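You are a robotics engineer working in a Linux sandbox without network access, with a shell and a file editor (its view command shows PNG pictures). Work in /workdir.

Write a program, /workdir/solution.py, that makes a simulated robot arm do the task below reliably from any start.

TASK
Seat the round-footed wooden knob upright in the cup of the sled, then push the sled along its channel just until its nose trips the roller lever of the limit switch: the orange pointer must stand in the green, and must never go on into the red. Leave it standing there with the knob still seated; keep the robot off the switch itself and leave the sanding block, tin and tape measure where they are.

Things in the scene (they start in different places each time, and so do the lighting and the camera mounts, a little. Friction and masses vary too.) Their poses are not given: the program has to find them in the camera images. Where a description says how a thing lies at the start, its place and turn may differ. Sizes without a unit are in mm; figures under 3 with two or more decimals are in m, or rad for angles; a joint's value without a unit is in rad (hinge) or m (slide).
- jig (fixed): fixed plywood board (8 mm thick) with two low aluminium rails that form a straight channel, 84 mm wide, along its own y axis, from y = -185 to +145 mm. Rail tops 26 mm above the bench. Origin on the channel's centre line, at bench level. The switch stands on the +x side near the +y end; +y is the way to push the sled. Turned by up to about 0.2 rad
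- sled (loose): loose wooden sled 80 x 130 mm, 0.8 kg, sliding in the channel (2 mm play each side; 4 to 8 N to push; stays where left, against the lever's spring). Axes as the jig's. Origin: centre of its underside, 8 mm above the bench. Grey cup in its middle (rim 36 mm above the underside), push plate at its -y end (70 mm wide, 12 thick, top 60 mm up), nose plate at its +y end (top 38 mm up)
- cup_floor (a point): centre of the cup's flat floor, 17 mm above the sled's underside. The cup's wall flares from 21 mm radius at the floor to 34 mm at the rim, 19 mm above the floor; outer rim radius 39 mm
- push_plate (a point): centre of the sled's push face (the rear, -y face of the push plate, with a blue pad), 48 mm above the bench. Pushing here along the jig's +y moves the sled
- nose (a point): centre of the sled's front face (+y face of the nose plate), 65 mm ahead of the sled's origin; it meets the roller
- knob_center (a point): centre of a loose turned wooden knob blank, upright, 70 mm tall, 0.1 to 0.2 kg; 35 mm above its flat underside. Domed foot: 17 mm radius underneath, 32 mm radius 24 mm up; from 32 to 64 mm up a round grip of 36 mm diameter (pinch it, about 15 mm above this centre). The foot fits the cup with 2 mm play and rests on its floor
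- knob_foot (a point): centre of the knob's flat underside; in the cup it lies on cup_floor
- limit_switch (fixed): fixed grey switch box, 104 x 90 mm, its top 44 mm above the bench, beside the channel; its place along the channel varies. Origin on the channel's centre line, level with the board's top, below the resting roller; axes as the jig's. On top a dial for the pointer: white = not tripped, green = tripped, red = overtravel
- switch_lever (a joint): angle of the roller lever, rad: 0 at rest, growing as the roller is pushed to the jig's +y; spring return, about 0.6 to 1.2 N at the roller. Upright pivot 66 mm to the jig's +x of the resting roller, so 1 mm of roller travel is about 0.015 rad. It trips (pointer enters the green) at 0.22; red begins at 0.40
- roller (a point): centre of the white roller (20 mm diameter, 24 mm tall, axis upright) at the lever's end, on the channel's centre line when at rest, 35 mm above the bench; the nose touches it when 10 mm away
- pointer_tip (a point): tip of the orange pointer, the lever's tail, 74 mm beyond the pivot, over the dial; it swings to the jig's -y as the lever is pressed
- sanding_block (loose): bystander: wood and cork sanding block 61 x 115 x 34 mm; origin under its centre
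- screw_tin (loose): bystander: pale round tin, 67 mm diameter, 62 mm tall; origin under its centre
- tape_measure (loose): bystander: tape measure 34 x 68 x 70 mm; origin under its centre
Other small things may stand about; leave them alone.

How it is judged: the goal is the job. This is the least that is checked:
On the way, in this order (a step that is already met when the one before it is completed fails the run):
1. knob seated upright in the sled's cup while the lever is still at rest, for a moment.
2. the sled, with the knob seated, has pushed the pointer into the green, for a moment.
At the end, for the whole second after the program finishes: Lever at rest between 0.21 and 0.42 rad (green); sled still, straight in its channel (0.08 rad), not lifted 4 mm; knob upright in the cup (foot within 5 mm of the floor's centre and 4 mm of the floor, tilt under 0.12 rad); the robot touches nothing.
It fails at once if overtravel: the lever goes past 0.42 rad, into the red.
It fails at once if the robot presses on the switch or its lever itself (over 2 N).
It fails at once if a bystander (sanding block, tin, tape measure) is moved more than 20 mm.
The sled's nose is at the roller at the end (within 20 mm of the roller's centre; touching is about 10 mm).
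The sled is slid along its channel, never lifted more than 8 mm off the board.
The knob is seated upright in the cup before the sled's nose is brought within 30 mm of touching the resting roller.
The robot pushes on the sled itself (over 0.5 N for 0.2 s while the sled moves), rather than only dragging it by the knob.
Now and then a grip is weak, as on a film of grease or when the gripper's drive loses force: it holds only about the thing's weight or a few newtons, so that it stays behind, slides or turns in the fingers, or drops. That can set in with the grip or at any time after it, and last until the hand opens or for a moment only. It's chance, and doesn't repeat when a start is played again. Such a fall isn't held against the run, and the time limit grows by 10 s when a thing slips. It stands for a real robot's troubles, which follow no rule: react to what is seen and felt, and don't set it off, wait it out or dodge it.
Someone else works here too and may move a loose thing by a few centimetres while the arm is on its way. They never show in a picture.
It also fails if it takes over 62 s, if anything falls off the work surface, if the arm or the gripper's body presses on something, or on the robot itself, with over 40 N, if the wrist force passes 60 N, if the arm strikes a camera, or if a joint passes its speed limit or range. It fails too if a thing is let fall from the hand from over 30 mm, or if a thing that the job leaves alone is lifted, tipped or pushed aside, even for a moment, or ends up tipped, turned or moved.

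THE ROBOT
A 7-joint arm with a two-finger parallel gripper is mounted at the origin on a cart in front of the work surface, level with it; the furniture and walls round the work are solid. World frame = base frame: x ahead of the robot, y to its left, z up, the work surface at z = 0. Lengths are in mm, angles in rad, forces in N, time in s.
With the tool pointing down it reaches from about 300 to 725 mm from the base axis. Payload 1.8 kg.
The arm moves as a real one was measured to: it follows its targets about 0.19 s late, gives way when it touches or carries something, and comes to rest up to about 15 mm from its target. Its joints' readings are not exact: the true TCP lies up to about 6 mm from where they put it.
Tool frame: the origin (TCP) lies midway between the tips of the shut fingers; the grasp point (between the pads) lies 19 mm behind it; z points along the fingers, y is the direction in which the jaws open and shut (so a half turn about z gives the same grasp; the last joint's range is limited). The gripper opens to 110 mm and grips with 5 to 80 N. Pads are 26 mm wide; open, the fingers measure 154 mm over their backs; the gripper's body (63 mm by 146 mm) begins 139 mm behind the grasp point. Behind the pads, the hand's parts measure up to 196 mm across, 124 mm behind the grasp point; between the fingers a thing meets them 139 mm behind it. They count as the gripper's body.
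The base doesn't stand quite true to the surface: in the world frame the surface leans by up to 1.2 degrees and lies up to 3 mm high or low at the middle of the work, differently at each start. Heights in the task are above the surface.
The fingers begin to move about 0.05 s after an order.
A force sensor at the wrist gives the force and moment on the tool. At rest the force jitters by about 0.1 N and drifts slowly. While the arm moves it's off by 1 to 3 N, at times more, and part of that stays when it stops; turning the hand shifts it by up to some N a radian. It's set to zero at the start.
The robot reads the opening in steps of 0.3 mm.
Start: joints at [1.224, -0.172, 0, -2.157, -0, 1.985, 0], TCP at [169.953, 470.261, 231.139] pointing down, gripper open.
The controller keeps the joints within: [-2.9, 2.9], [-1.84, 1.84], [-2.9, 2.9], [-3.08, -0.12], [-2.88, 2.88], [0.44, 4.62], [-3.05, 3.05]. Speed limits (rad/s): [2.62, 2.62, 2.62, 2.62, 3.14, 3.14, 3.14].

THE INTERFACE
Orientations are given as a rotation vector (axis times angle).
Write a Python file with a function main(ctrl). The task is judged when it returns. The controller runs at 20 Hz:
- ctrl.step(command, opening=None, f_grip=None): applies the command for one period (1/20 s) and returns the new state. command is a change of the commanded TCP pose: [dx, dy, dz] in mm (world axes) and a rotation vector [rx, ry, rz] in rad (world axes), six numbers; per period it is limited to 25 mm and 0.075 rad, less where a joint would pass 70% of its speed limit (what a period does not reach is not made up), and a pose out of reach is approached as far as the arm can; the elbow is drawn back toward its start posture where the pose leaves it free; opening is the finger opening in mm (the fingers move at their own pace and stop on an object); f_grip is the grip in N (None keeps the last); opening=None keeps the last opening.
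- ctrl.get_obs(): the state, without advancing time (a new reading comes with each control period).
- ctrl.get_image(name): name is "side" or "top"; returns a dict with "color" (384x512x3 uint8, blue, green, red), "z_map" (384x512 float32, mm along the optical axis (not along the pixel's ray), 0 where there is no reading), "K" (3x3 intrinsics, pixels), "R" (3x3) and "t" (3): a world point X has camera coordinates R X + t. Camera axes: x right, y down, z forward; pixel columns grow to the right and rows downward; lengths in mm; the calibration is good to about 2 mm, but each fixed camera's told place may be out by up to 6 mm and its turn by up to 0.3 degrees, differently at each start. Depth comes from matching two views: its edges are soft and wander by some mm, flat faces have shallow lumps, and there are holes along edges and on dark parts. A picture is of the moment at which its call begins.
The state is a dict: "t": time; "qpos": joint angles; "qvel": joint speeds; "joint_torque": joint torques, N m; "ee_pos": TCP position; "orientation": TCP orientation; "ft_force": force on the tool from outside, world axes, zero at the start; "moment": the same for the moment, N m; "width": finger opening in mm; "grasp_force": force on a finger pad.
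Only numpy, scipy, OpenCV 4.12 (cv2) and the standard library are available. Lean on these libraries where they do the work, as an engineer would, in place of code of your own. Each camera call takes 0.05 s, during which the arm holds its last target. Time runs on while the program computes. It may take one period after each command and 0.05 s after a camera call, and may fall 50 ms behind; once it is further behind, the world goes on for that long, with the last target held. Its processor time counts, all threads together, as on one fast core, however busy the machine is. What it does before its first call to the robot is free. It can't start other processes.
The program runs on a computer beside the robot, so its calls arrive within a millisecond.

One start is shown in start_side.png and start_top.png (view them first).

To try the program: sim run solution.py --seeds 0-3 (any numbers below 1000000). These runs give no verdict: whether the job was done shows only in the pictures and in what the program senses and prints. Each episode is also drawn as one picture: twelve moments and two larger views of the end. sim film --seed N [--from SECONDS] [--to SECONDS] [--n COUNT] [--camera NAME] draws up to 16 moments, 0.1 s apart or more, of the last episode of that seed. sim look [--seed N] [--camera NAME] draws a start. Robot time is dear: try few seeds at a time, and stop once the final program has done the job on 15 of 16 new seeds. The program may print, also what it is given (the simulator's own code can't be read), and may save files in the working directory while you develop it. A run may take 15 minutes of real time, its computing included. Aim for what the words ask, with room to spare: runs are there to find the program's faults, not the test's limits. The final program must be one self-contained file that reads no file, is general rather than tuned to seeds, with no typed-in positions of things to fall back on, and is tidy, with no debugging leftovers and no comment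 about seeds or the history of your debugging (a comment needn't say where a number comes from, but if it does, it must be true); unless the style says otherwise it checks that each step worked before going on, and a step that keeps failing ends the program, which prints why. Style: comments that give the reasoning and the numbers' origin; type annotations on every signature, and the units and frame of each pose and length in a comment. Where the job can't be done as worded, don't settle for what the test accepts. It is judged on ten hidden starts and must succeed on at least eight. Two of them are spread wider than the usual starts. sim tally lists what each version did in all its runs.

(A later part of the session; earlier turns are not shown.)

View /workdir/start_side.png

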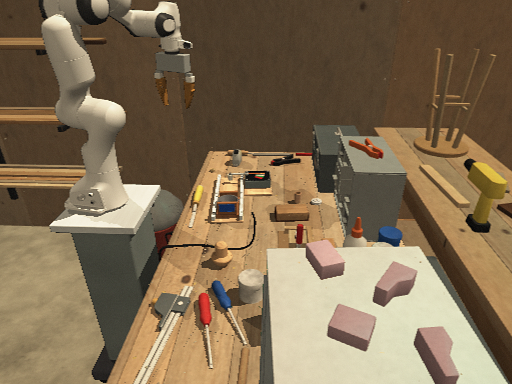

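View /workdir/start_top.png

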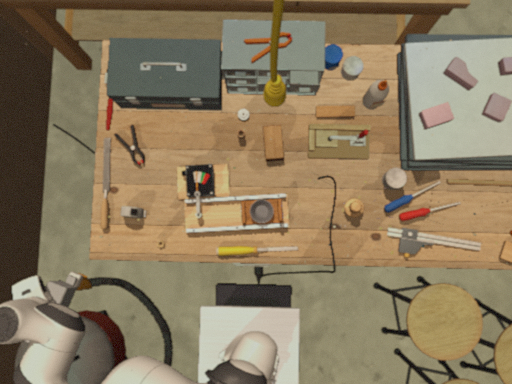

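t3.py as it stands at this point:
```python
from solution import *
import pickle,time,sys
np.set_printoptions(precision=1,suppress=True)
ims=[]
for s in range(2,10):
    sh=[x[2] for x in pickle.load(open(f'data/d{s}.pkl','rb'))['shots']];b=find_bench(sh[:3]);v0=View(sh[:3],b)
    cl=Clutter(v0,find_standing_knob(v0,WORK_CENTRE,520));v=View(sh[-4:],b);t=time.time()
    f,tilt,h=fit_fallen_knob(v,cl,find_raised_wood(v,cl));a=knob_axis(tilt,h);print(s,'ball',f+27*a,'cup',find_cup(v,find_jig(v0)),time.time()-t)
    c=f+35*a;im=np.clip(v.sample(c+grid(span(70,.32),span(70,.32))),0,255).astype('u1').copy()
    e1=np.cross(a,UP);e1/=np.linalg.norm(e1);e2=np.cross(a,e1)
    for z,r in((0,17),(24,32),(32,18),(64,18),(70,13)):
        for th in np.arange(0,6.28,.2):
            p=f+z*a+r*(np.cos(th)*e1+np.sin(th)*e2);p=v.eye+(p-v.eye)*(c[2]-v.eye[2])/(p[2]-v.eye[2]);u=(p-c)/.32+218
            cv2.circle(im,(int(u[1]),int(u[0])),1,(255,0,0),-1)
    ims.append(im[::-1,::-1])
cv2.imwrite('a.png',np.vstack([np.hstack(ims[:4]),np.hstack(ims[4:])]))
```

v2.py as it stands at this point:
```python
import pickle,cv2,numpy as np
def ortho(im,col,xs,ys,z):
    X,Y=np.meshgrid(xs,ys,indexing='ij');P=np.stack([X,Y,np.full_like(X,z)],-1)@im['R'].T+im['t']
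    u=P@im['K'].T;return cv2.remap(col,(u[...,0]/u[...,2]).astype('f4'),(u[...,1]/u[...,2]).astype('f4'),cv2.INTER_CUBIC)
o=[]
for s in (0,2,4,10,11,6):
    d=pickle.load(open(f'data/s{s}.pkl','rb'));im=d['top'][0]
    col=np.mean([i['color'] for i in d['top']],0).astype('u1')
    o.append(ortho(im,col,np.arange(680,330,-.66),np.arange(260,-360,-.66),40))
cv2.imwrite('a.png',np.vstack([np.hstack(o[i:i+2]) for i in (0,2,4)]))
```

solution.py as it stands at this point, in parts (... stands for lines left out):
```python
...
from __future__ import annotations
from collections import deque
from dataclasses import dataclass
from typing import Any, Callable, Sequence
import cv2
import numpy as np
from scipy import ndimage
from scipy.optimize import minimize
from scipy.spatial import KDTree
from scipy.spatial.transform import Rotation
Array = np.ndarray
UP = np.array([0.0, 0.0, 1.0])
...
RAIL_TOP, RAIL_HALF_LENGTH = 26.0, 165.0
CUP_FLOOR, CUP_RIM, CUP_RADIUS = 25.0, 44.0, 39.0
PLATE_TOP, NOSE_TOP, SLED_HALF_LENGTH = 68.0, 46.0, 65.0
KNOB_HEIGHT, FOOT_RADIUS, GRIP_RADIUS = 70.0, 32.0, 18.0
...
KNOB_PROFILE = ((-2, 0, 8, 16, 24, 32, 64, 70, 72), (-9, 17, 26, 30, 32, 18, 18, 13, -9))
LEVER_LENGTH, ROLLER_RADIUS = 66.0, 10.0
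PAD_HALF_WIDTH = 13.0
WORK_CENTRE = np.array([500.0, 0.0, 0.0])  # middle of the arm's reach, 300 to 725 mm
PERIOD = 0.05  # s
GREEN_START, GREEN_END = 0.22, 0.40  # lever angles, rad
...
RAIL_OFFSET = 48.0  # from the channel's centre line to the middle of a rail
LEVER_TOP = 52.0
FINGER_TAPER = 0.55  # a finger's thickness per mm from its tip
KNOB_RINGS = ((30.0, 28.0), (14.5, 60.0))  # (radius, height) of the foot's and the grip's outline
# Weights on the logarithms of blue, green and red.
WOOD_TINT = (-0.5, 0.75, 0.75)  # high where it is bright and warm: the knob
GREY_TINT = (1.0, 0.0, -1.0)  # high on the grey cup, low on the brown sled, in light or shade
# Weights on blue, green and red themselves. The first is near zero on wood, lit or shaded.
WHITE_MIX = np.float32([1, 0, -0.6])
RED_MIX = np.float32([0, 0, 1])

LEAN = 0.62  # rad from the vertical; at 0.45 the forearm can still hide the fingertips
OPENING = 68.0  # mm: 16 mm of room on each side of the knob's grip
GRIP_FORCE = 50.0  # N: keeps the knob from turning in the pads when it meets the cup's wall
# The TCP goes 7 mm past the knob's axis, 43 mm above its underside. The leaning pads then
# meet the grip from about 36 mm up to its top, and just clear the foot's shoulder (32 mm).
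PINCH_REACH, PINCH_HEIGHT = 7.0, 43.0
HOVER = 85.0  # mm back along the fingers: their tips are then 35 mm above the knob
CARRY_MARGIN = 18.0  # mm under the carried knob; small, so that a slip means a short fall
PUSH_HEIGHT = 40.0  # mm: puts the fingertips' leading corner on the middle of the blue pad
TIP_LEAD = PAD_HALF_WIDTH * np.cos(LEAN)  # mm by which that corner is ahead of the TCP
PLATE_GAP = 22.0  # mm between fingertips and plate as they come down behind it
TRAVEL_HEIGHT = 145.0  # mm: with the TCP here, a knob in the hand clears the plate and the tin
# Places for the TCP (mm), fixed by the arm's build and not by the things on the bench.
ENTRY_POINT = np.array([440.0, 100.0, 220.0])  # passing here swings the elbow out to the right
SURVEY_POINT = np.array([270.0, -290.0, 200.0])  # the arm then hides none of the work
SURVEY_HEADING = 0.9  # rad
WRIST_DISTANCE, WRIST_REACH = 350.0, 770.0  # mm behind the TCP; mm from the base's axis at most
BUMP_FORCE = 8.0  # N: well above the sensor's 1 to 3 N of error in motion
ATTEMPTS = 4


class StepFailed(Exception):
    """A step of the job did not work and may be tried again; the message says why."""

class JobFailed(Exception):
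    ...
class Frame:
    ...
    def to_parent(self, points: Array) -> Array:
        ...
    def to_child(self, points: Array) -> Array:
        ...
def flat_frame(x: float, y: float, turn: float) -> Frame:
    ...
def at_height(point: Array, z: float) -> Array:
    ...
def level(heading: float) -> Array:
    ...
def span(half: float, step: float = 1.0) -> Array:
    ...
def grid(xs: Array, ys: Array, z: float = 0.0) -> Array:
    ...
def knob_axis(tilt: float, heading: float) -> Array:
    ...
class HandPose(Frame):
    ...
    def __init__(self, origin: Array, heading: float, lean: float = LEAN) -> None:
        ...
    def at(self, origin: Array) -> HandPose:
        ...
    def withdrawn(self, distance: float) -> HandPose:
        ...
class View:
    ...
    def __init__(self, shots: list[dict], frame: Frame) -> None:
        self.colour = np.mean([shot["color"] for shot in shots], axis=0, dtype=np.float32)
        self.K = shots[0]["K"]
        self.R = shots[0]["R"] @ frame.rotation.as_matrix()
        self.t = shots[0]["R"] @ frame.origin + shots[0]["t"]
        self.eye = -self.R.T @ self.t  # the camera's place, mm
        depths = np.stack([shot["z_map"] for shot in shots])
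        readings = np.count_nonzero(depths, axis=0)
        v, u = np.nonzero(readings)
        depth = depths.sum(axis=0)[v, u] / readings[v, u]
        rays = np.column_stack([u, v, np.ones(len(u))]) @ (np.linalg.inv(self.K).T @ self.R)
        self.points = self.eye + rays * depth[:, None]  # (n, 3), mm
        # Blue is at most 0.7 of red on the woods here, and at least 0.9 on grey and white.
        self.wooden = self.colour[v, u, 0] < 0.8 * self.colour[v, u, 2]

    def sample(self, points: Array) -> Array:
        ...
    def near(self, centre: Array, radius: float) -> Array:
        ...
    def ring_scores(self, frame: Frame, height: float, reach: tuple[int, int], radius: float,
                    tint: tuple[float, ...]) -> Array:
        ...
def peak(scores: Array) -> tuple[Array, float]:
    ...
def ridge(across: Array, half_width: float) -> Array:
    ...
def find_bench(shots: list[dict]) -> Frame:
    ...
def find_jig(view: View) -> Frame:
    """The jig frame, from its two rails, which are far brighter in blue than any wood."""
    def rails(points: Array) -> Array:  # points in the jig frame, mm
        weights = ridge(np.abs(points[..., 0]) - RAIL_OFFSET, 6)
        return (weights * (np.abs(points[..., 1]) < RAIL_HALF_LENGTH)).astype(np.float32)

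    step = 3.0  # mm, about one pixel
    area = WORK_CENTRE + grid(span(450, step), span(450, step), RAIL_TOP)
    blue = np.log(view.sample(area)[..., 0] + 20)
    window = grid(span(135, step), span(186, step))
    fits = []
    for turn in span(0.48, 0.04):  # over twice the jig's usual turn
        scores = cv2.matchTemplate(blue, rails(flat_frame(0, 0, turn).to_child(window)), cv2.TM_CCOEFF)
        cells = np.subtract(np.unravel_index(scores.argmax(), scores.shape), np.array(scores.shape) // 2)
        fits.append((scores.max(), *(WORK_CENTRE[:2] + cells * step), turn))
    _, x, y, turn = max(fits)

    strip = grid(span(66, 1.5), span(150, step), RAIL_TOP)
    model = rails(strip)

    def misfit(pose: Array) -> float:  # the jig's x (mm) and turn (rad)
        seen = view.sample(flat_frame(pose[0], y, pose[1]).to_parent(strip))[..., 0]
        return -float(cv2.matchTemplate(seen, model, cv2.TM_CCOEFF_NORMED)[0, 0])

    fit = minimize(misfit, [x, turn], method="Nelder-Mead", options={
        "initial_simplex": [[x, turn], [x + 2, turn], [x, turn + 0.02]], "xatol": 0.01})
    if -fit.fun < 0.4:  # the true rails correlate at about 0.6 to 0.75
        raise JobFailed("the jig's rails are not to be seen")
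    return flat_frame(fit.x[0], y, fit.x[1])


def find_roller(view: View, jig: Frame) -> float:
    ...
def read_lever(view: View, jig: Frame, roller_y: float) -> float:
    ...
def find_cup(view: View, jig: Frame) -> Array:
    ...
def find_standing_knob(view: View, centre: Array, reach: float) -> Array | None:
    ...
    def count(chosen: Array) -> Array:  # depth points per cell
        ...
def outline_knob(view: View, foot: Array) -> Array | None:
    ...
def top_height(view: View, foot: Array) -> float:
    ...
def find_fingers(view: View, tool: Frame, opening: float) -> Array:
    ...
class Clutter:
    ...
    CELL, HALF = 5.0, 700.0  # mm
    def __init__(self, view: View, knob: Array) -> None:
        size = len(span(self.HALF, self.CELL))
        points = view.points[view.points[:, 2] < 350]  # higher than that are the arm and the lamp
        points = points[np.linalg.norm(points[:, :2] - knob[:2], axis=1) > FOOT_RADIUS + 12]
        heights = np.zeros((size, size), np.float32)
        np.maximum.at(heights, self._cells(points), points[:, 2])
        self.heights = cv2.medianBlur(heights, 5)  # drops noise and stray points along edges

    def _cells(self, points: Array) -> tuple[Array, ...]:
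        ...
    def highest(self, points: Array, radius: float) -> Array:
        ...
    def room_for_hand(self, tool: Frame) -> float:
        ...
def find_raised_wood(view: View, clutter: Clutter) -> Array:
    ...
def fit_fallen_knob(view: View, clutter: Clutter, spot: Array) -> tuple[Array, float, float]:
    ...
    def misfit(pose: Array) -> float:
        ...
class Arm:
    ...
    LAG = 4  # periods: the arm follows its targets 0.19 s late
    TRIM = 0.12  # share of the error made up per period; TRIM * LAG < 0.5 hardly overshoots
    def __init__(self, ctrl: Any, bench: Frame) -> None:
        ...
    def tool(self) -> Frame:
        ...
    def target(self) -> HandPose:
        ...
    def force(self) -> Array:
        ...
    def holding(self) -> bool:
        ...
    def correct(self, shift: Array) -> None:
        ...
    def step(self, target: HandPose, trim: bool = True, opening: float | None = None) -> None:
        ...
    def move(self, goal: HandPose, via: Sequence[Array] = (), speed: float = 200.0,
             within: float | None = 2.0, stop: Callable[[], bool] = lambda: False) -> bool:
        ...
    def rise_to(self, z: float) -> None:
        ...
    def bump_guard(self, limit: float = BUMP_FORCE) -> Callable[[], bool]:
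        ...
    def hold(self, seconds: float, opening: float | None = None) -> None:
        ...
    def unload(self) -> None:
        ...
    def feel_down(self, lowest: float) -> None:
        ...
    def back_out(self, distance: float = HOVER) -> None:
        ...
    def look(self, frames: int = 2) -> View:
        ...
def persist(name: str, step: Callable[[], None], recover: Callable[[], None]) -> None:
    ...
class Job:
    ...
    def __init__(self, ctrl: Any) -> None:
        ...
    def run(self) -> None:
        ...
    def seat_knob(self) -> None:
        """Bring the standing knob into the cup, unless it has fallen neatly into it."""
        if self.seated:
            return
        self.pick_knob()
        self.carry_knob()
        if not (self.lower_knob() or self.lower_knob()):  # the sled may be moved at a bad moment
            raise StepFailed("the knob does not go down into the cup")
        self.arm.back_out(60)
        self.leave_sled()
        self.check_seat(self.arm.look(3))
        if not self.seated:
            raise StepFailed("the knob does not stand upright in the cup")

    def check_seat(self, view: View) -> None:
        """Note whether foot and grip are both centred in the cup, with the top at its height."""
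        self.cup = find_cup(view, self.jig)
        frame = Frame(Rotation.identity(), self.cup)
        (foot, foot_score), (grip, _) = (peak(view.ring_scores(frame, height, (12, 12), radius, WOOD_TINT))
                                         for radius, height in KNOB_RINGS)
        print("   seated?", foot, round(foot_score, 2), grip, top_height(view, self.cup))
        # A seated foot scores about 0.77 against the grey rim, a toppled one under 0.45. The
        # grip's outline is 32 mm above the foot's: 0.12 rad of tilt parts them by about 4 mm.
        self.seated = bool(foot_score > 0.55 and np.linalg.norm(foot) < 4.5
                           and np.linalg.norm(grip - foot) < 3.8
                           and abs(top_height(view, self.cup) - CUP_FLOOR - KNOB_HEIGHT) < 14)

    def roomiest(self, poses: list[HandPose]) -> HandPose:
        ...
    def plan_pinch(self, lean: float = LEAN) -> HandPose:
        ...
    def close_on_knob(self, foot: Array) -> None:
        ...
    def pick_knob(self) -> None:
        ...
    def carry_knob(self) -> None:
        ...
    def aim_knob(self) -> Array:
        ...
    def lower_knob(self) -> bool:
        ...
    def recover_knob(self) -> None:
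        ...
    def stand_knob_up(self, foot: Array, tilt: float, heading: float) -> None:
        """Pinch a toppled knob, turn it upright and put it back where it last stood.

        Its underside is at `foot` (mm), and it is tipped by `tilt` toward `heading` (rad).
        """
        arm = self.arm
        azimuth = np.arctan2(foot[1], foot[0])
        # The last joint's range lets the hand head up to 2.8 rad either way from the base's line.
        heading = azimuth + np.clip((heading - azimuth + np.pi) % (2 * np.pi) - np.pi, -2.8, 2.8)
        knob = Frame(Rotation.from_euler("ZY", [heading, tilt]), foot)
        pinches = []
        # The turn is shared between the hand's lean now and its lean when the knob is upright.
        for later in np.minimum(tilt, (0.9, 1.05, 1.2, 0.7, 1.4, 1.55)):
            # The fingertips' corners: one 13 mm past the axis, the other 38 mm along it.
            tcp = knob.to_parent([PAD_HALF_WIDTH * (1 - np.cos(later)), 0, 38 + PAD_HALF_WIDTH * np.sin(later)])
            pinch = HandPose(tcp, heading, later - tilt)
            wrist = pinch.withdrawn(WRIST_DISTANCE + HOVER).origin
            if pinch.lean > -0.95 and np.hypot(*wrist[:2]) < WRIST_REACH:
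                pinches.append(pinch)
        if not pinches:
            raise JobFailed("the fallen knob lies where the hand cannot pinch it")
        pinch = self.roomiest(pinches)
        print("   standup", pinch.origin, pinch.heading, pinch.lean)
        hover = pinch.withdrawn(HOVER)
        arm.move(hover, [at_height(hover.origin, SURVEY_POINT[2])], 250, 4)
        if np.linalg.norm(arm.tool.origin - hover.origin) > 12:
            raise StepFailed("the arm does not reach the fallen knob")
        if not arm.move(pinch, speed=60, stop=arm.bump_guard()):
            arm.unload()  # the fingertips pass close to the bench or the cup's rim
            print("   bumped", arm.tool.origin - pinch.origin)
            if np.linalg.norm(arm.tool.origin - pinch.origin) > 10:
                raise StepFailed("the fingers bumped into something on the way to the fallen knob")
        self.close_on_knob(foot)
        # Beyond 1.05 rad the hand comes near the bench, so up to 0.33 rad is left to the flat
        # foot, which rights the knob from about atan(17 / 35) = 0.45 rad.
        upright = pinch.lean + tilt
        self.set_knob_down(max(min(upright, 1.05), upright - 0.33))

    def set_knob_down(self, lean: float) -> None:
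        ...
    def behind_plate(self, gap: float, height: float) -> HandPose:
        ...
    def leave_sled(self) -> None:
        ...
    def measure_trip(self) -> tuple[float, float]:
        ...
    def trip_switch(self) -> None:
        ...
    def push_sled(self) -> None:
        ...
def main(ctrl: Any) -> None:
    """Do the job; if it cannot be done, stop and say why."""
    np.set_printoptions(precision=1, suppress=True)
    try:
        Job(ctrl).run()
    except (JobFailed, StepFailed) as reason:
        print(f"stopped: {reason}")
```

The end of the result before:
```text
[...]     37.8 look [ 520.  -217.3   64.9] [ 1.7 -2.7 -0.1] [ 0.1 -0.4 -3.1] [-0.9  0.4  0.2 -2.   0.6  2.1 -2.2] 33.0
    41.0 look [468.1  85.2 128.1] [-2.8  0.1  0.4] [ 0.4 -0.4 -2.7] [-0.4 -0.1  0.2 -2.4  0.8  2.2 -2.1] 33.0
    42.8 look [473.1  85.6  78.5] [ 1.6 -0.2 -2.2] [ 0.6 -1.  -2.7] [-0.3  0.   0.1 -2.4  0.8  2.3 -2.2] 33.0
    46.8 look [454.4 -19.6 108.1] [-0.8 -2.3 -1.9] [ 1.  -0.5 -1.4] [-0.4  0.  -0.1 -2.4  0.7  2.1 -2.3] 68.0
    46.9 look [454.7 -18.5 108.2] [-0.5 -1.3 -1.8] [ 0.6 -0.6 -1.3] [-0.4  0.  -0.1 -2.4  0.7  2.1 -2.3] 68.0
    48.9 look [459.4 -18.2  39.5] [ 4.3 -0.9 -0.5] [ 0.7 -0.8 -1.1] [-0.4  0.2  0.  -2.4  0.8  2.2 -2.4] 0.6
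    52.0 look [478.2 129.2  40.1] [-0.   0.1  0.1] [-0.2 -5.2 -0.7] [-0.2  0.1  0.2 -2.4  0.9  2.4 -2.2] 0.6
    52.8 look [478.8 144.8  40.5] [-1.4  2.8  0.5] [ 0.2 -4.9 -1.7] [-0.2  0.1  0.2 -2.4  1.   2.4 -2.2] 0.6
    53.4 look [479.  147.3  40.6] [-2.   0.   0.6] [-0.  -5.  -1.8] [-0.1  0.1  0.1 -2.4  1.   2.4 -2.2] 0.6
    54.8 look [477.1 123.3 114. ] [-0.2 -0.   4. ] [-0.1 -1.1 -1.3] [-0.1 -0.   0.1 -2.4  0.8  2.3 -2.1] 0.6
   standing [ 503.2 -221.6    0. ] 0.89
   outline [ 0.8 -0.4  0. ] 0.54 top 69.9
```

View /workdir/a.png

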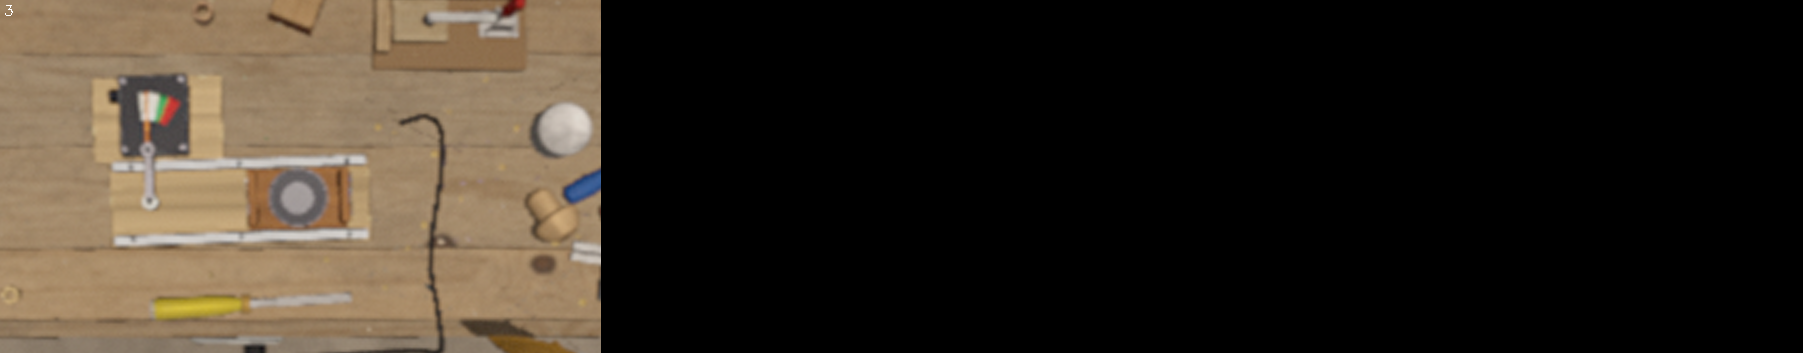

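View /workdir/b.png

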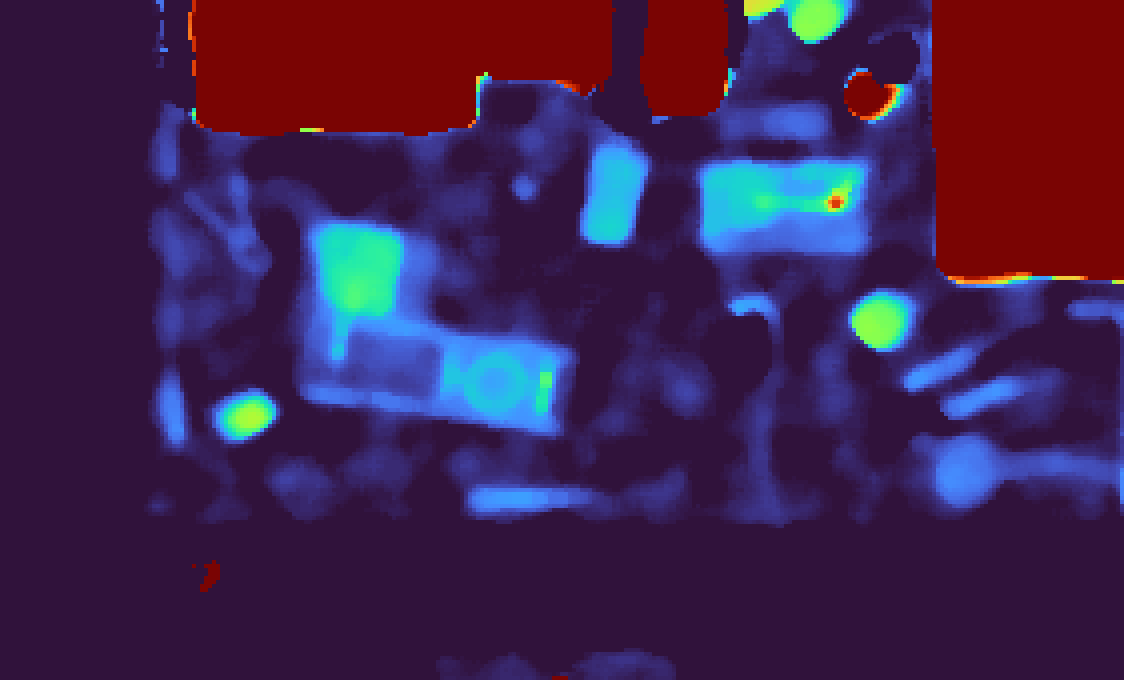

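```bash
cd /workdir; cat > t6.py <<'E'
from solution import *
import solution,pickle
solution.print=lambda *a,**k:None
np.set_printoptions(precision=2,suppress=True,linewidth=200)
for s in range(12):
    d=pickle.load(open(f'data/s{s}.pkl','rb'));b=find_bench(d['top']);v=View(d['top'],b);j=find_jig(v);k=find_standing_knob(v,WORK_CENTRE,520);c=find_cup(v,j)
    col=lambda p,h:np.median(v.sample(p+grid(span(h,max(1,h/30)),span(h,max(1,h/30)))).reshape(-1,3),0)
    be=col(WORK_CENTRE,180);kn=col(k+70*UP,8);sl=col(c+j.rotation.apply([-27,42,0]),4);pl=col(c+j.rotation.apply([-25,90,0]),5);ra=col(j.to_parent([-48,60,26]),2)
    print(s,be.round(),'B/R bench,knob,rail',np.array([x[0]/x[2] for x in(be,kn,ra)]),'G/R sled,ply',np.array([x[1]/x[2] for x in(sl,pl)]))
E
python3 t6.py
```

```text
0 [105. 139. 165.] B/R bench,knob,rail [0.64 0.57 0.94] G/R sled,ply [0.67 0.86]
1 [ 96. 134. 162.] B/R bench,knob,rail [0.59 0.53 0.89] G/R sled,ply [0.64 0.86]
2 [104. 139. 164.] B/R bench,knob,rail [0.63 0.55 0.95] G/R sled,ply [0.68 0.86]
3 [106. 137. 163.] B/R bench,knob,rail [0.65 0.6  0.96] G/R sled,ply [0.69 0.85]
4 [114. 150. 175.] B/R bench,knob,rail [0.65 0.65 1.05] G/R sled,ply [0.73 0.99]
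5 [107. 145. 172.] B/R bench,knob,rail [0.62 0.62 1.06] G/R sled,ply [0.66 1.01]
6 [102. 132. 156.] B/R bench,knob,rail [0.65 0.67 1.01] G/R sled,ply [0.71 0.9 ]
7 [ 98. 129. 154.] B/R bench,knob,rail [0.63 0.59 1.03] G/R sled,ply [0.66 0.93]
8 [108. 151. 181.] B/R bench,knob,rail [0.6  0.65 1.09] G/R sled,ply [0.67 0.93]
9 [108. 143. 167.] B/R bench,knob,rail [0.64 0.59 1.02] G/R sled,ply [0.68 1.  ]
10 [104. 139. 169.] B/R bench,knob,rail [0.62 0.55 0.94] G/R sled,ply [0.69 0.87]
11 [100. 131. 155.] B/R bench,knob,rail [0.64 0.55 0.94] G/R sled,ply [0.65 0.86]
```

```bash
cd /workdir; cp solution.py verbose.py; python3 - <<'E'
import re
s=open('solution.py').read()
def rep(a,b):
    global s
    assert s.count(a)==1,a
    s=s.replace(a,b)
s=''.join(l for l in s.splitlines(True) if not re.match(r'\s*print\(("   |f"\{self.state)',l))
rep('    np.set_printoptions(precision=1, suppress=True)\n','')
rep('''        points = view.points[view.points[:, 2] < 350]  # higher than that are the arm and the lamp
''','''        # Lower than 12 mm are the depth's lumps, higher than 350 mm the arm and the lamp, and
        # the bench begins about 300 mm ahead of the base.
        x, _, z = view.points.T
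        points = view.points[(z > 12) & (z < 350) & (x > 280)]
''')
rep('''WRIST_DISTANCE, WRIST_REACH = 350.0, 770.0  # mm behind the TCP; mm from the base's axis at most
''','''WRIST_DISTANCE = 350.0  # mm from the TCP back to the last joint
WRIST_RADII = (270.0, 770.0)  # mm from the base's axis: clear of the base, and within reach
''')
rep('np.hypot(*wrist[:2]) < WRIST_REACH','WRIST_RADII[0] < np.hypot(*wrist[:2]) < WRIST_RADII[1]')
rep('grid(span(450, step), span(450, step), RAIL_TOP)','grid(span(420, step), span(510, step), RAIL_TOP)')
rep('; at 0.45 the forearm can still hide the fingertips',': enough for the forearm not to hide the fingertips')
rep('''        if not (self.lower_knob() or self.lower_knob()):  # the sled may be moved at a bad moment''','''        if not any(self.lower_knob() for _ in range(2)):  # the sled may be moved at a bad moment''')
rep('and at least 0.9 on grey and white','and about 0.9 or more on grey and white')
open('solution.py','w').write(s)
E
cat > t7.py <<'E'
from solution import *
import pickle,copy
rng=np.random.default_rng(0);worst=np.zeros(3)
class C:
    def __init__(s,d): s.d=d;s.i=0
    def get_image(s,n): s.i+=1;return s.d[n][s.i%3]
    def get_obs(s): return s.d['obs']
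for s in range(12):
    d=pickle.load(open(f'data/s{s}.pkl','rb'));j0=Job(C(d))
    for k in range(4):
        e=copy.deepcopy(d);R=Rotation.from_rotvec([0,0,rng.uniform(-.2,.2)]).as_matrix();T=WORK_CENTRE-R@WORK_CENTRE+[rng.uniform(-30,60),rng.uniform(-70,70),0]
        g=rng.uniform(.65,1.25)*rng.uniform(.92,1.08,3)
        for im in e['top']:
            im['R']=im['R']@R.T;im['t']=im['t']-im['R']@T;im['color']=np.clip(im['color']*g,0,255).astype('u1')
        try:
            j=Job(C(e));j.plan_pinch()
            err=[np.linalg.norm((a-(R@b+T))[:2]) for a,b in((j.knob,j0.knob),(j.cup,j0.cup),(j.jig.to_parent([0,j.roller_y,0]),j0.jig.to_parent([0,j0.roller_y,0])))]
            worst=np.maximum(worst,err)
        except Exception as x: print(s,k,g.round(2),repr(x))
print('worst knob, cup, roller',worst)
E
python3 t7.py; awk 'length>110' solution.py; sed -n 1,100p solution.py
```

```text
worst knob, cup, roller [0.56563883 0.96662816 0.28527094]
            raise StepFailed(f"the fingers closed to {self.arm.state['width']:.0f} mm, not on the knob's grip")
            tcp = knob.to_parent([PAD_HALF_WIDTH * (1 - np.cos(later)), 0, 38 + PAD_HALF_WIDTH * np.sin(later)])
"""Seat the knob in the sled's cup, then push the sled until the limit switch trips.

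The hand works leaning back, so that the top camera sees fingertips, knob, cup and lever in
the same picture. Every aim is then a difference within one picture, and the errors of the
camera's mount and of the joint readings drop out.

Lengths are in mm, angles in rad, forces in N, times in s. Frames:
  world  the robot's base frame, in which the controller speaks;
  bench  the world frame as the top camera sees it, tipped and lifted so that z = 0 is the
         work surface. Poses are in this frame unless a comment says otherwise;
  jig    origin at bench level, about midway along the channel's centre line; +y is the way
         to push, the switch is on the +x side;
  tool   origin at the TCP, z along the fingers, y along the jaws' travel.
"""
from __future__ import annotations

from collections import deque
from dataclasses import dataclass
from typing import Any, Callable, Sequence

import cv2
import numpy as np
from scipy import ndimage
from scipy.optimize import minimize
from scipy.spatial import KDTree
from scipy.spatial.transform import Rotation

Array = np.ndarray
UP = np.array([0.0, 0.0, 1.0])

# From the task's description (mm; heights are above the bench).
RAIL_TOP, RAIL_HALF_LENGTH = 26.0, 165.0
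CUP_FLOOR, CUP_RIM, CUP_RADIUS = 25.0, 44.0, 39.0
PLATE_TOP, NOSE_TOP, SLED_HALF_LENGTH = 68.0, 46.0, 65.0
KNOB_HEIGHT, FOOT_RADIUS, GRIP_RADIUS = 70.0, 32.0, 18.0
# Heights along the knob's axis and its radii there; a negative radius means beyond its ends.
KNOB_PROFILE = ((-2, 0, 8, 16, 24, 32, 64, 70, 72), (-9, 17, 26, 30, 32, 18, 18, 13, -9))
LEVER_LENGTH, ROLLER_RADIUS = 66.0, 10.0
PAD_HALF_WIDTH = 13.0
WORK_CENTRE = np.array([500.0, 0.0, 0.0])  # middle of the arm's reach, 300 to 725 mm
PERIOD = 0.05  # s
GREEN_START, GREEN_END = 0.22, 0.40  # lever angles, rad

# Measured in the cameras' pictures (mm).
RAIL_OFFSET = 48.0  # from the channel's centre line to the middle of a rail
LEVER_TOP = 52.0
FINGER_TAPER = 0.55  # a finger's thickness per mm from its tip
KNOB_RINGS = ((30.0, 28.0), (14.5, 60.0))  # (radius, height) of the foot's and the grip's outline

# Weights on the logarithms of blue, green and red.
WOOD_TINT = (-0.5, 0.75, 0.75)  # high where it is bright and warm: the knob
GREY_TINT = (1.0, 0.0, -1.0)  # high on the grey cup, low on the brown sled, in light or shade
# Weights on blue, green and red themselves. The first is near zero on wood, lit or shaded.
WHITE_MIX = np.float32([1, 0, -0.6])
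RED_MIX = np.float32([0, 0, 1])

LEAN = 0.62  # rad from the vertical: enough for the forearm not to hide the fingertips
OPENING = 68.0  # mm: 16 mm of room on each side of the knob's grip
GRIP_FORCE = 50.0  # N: keeps the knob from turning in the pads when it meets the cup's wall
# The TCP goes 7 mm past the knob's axis, 43 mm above its underside. The leaning pads then
# meet the grip from about 36 mm up to its top, and just clear the foot's shoulder (32 mm).
PINCH_REACH, PINCH_HEIGHT = 7.0, 43.0
HOVER = 85.0  # mm back along the fingers: their tips are then 35 mm above the knob
CARRY_MARGIN = 18.0  # mm under the carried knob; small, so that a slip means a short fall
PUSH_HEIGHT = 40.0  # mm: puts the fingertips' leading corner on the middle of the blue pad
TIP_LEAD = PAD_HALF_WIDTH * np.cos(LEAN)  # mm by which that corner is ahead of the TCP
PLATE_GAP = 22.0  # mm between fingertips and plate as they come down behind it
TRAVEL_HEIGHT = 145.0  # mm: with the TCP here, a knob in the hand clears the plate and the tin
# Places for the TCP (mm), fixed by the arm's build and not by the things on the bench.
ENTRY_POINT = np.array([440.0, 100.0, 220.0])  # passing here swings the elbow out to the right
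SURVEY_POINT = np.array([270.0, -290.0, 200.0])  # the arm then hides none of the work
SURVEY_HEADING = 0.9  # rad
WRIST_DISTANCE = 350.0  # mm from the TCP back to the last joint
WRIST_RADII = (270.0, 770.0)  # mm from the base's axis: clear of the base, and within reach
BUMP_FORCE = 8.0  # N: well above the sensor's 1 to 3 N of error in motion
ATTEMPTS = 4


class StepFailed(Exception):
    """A step of the job did not work and may be tried again; the message says why."""


class JobFailed(Exception):
    """The job cannot go on; the message says why."""


# ---------------------------------------------------------------- geometry

@dataclass
class Frame:
    """A child frame's pose in its parent: its rotation, and its origin in mm."""
    rotation: Rotation
    origin: Array

    def to_parent(self, points: Array) -> Array:
        """Child coordinates (..., 3; mm) to the parent's."""
        return np.asarray(points, float) @ self.rotation.as_matrix().T + self.origin

    def to_child(self, points: Array) -> Array:
        """Parent coordinates (..., 3; mm) to the child's."""
```

```bash
cd /workdir; python3 - <<'E'
s=open('solution.py').read()
def rep(a,b):
    global s
    assert s.count(a)==1,a
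    s=s.replace(a,b)
rep('''# Heights along the knob's axis and its radii there; a negative radius means beyond its ends.
KNOB_PROFILE = ((-2, 0, 8, 16, 24, 32, 64, 70, 72), (-9, 17, 26, 30, 32, 18, 18, 13, -9))
''','')
rep('''# Measured in the cameras' pictures (mm).''','''# Heights along the knob's axis and its radii there (mm): the description's figures, with the
# dome and the top rounded off between them. A negative radius means beyond its ends.
KNOB_PROFILE = ((-2, 0, 8, 16, 24, 32, 64, 70, 72), (-9, 17, 26, 30, 32, 18, 18, 13, -9))

# Estimated from the cameras' pictures (mm).''')
rep('''the same picture. Every aim is then a difference within one picture, and the errors of the
camera's mount and of the joint readings drop out.''','''the same picture. Each aim is then a difference within one picture, from which the errors of
the camera's mount and of the joint readings largely drop out.''')
rep('a toppled one under 0.45. The','a toppled one up to 0.45. The')
rep('their tips are then 35 mm above','their tips are then about 35 mm above')
rep('''f"the fingers closed to {self.arm.state['width']:.0f} mm, not on the knob's grip"''','''f"the fingers missed the knob's grip: {self.arm.state['width']:.0f} mm"''')
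rep('''            tcp = knob.to_parent([PAD_HALF_WIDTH * (1 - np.cos(later)), 0, 38 + PAD_HALF_WIDTH * np.sin(later)])
''','''            tcp = knob.to_parent(PAD_HALF_WIDTH * np.array([1 - np.cos(later), 0, np.sin(later)]) + 38 * UP)
''')
open('solution.py','w').write(s)
E
python3 t3.py | cut -c1-60; sim run solution.py --seeds 100-103; sim run solution.py --seeds 104-107
```

```text
2 ball [500.5  -6.9  56. ] cup [502.1  -5.6  25. ] 1.1092751
3 ball [ 499.3 -305.3   32.1] cup [471.2 -86.6  25. ] 1.0619
4 ball [450.2 -82.1  29.5] cup [469.8  78.2  25. ] 1.0530176
5 ball [471.7 -23.   50.5] cup [457.6 -27.3  25. ] 0.9550101
6 ball [484.1 -82.9  54.7] cup [485.6 -78.3  25. ] 1.0539171
7 ball [502.9 -92.   58. ] cup [492.9 -95.6  25. ] 1.0580756
8 ball [575.3 -37.6  53.5] cup [575.5 -34.3  25. ] 1.1115863
9 ball [492.4 -46.2  58. ] cup [490.4 -53.2  25. ] 1.0767381
seed 100: ran (25.1 s, 0.95 s of it while the program computed)
  peaks (forces smoothed over 0.04 s; joint_speed as a share of its limit): {'wrist_N': 5.6, 'joint_speed': 0.57}
  printed:
    done: the knob is seated and the lever stands at 0.29 rad
seed 101: ran (25.12 s, 1.02 s of it while the program computed)
  peaks (forces smoothed over 0.04 s; joint_speed as a share of its limit): {'wrist_N': 5.35, 'joint_speed': 0.58}
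  printed:
    done: the knob is seated and the lever stands at 0.30 rad
seed 102: ran (25.74 s, 0.69 s of it while the program computed)
  peaks (forces smoothed over 0.04 s; joint_speed as a share of its limit): {'wrist_N': 4.48, 'joint_speed': 0.58}; upsets: ['knob was moved 26 mm at 3.0 s']
  printed:
    done: the knob is seated and the lever stands at 0.29 rad
seed 103: ran (27.25 s, 1.2 s of it while the program computed)
  peaks (forces smoothed over 0.04 s; joint_speed as a share of its limit): {'wrist_N': 4.28, 'joint_speed': 0.58}; upsets: ['knob was moved 18 mm at 3.4 s']
  printed:
    done: the knob is seated and the lever stands at 0.32 rad
seed 100 drawn, picture: /workdir/pics/film_46_100.png
seed 101 drawn, picture: /workdir/pics/film_46_101.png
seed 102 drawn, picture: /workdir/pics/film_46_102.png
seed 103 drawn, picture: /workdir/pics/film_46_103.png
4 run
seed 104: ran (25.72 s, 0.62 s of it while the program computed)
  peaks (forces smoothed over 0.04 s; joint_speed as a share of its limit): {'wrist_N': 6.78, 'joint_speed': 0.57}
  printed:
    done: the knob is seated and the lever stands at 0.31 rad
seed 105: ran (26.02 s, 0.42 s of it while the program computed)
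  peaks (forces smoothed over 0.04 s; joint_speed as a share of its limit): {'wrist_N': 6.9, 'joint_speed': 0.58}; upsets: ['knob was moved 29 mm at 3.1 s']
  printed:
    done: the knob is seated and the lever stands at 0.30 rad
seed 106: ran (25.36 s, 0.36 s of it while the program computed)
  peaks (forces smoothed over 0.04 s; joint_speed as a share of its limit): {'wrist_N': 5.85, 'joint_speed': 0.59}
  printed:
    done: the knob is seated and the lever stands at 0.32 rad
seed 107: ran (25.34 s, 0.34 s of it while the program computed)
  peaks (forces smoothed over 0.04 s; joint_speed as a share of its limit): {'wrist_N': 4.34, 'joint_speed': 0.57}
  printed:
    done: the knob is seated and the lever stands at 0.31 rad
seed 104 drawn, picture: /workdir/pics/film_50_104.png
seed 105 drawn, picture: /workdir/pics/film_50_105.png
seed 106 drawn, picture: /workdir/pics/film_50_106.png
seed 107 drawn, picture: /workdir/pics/film_50_107.png
4 run
```

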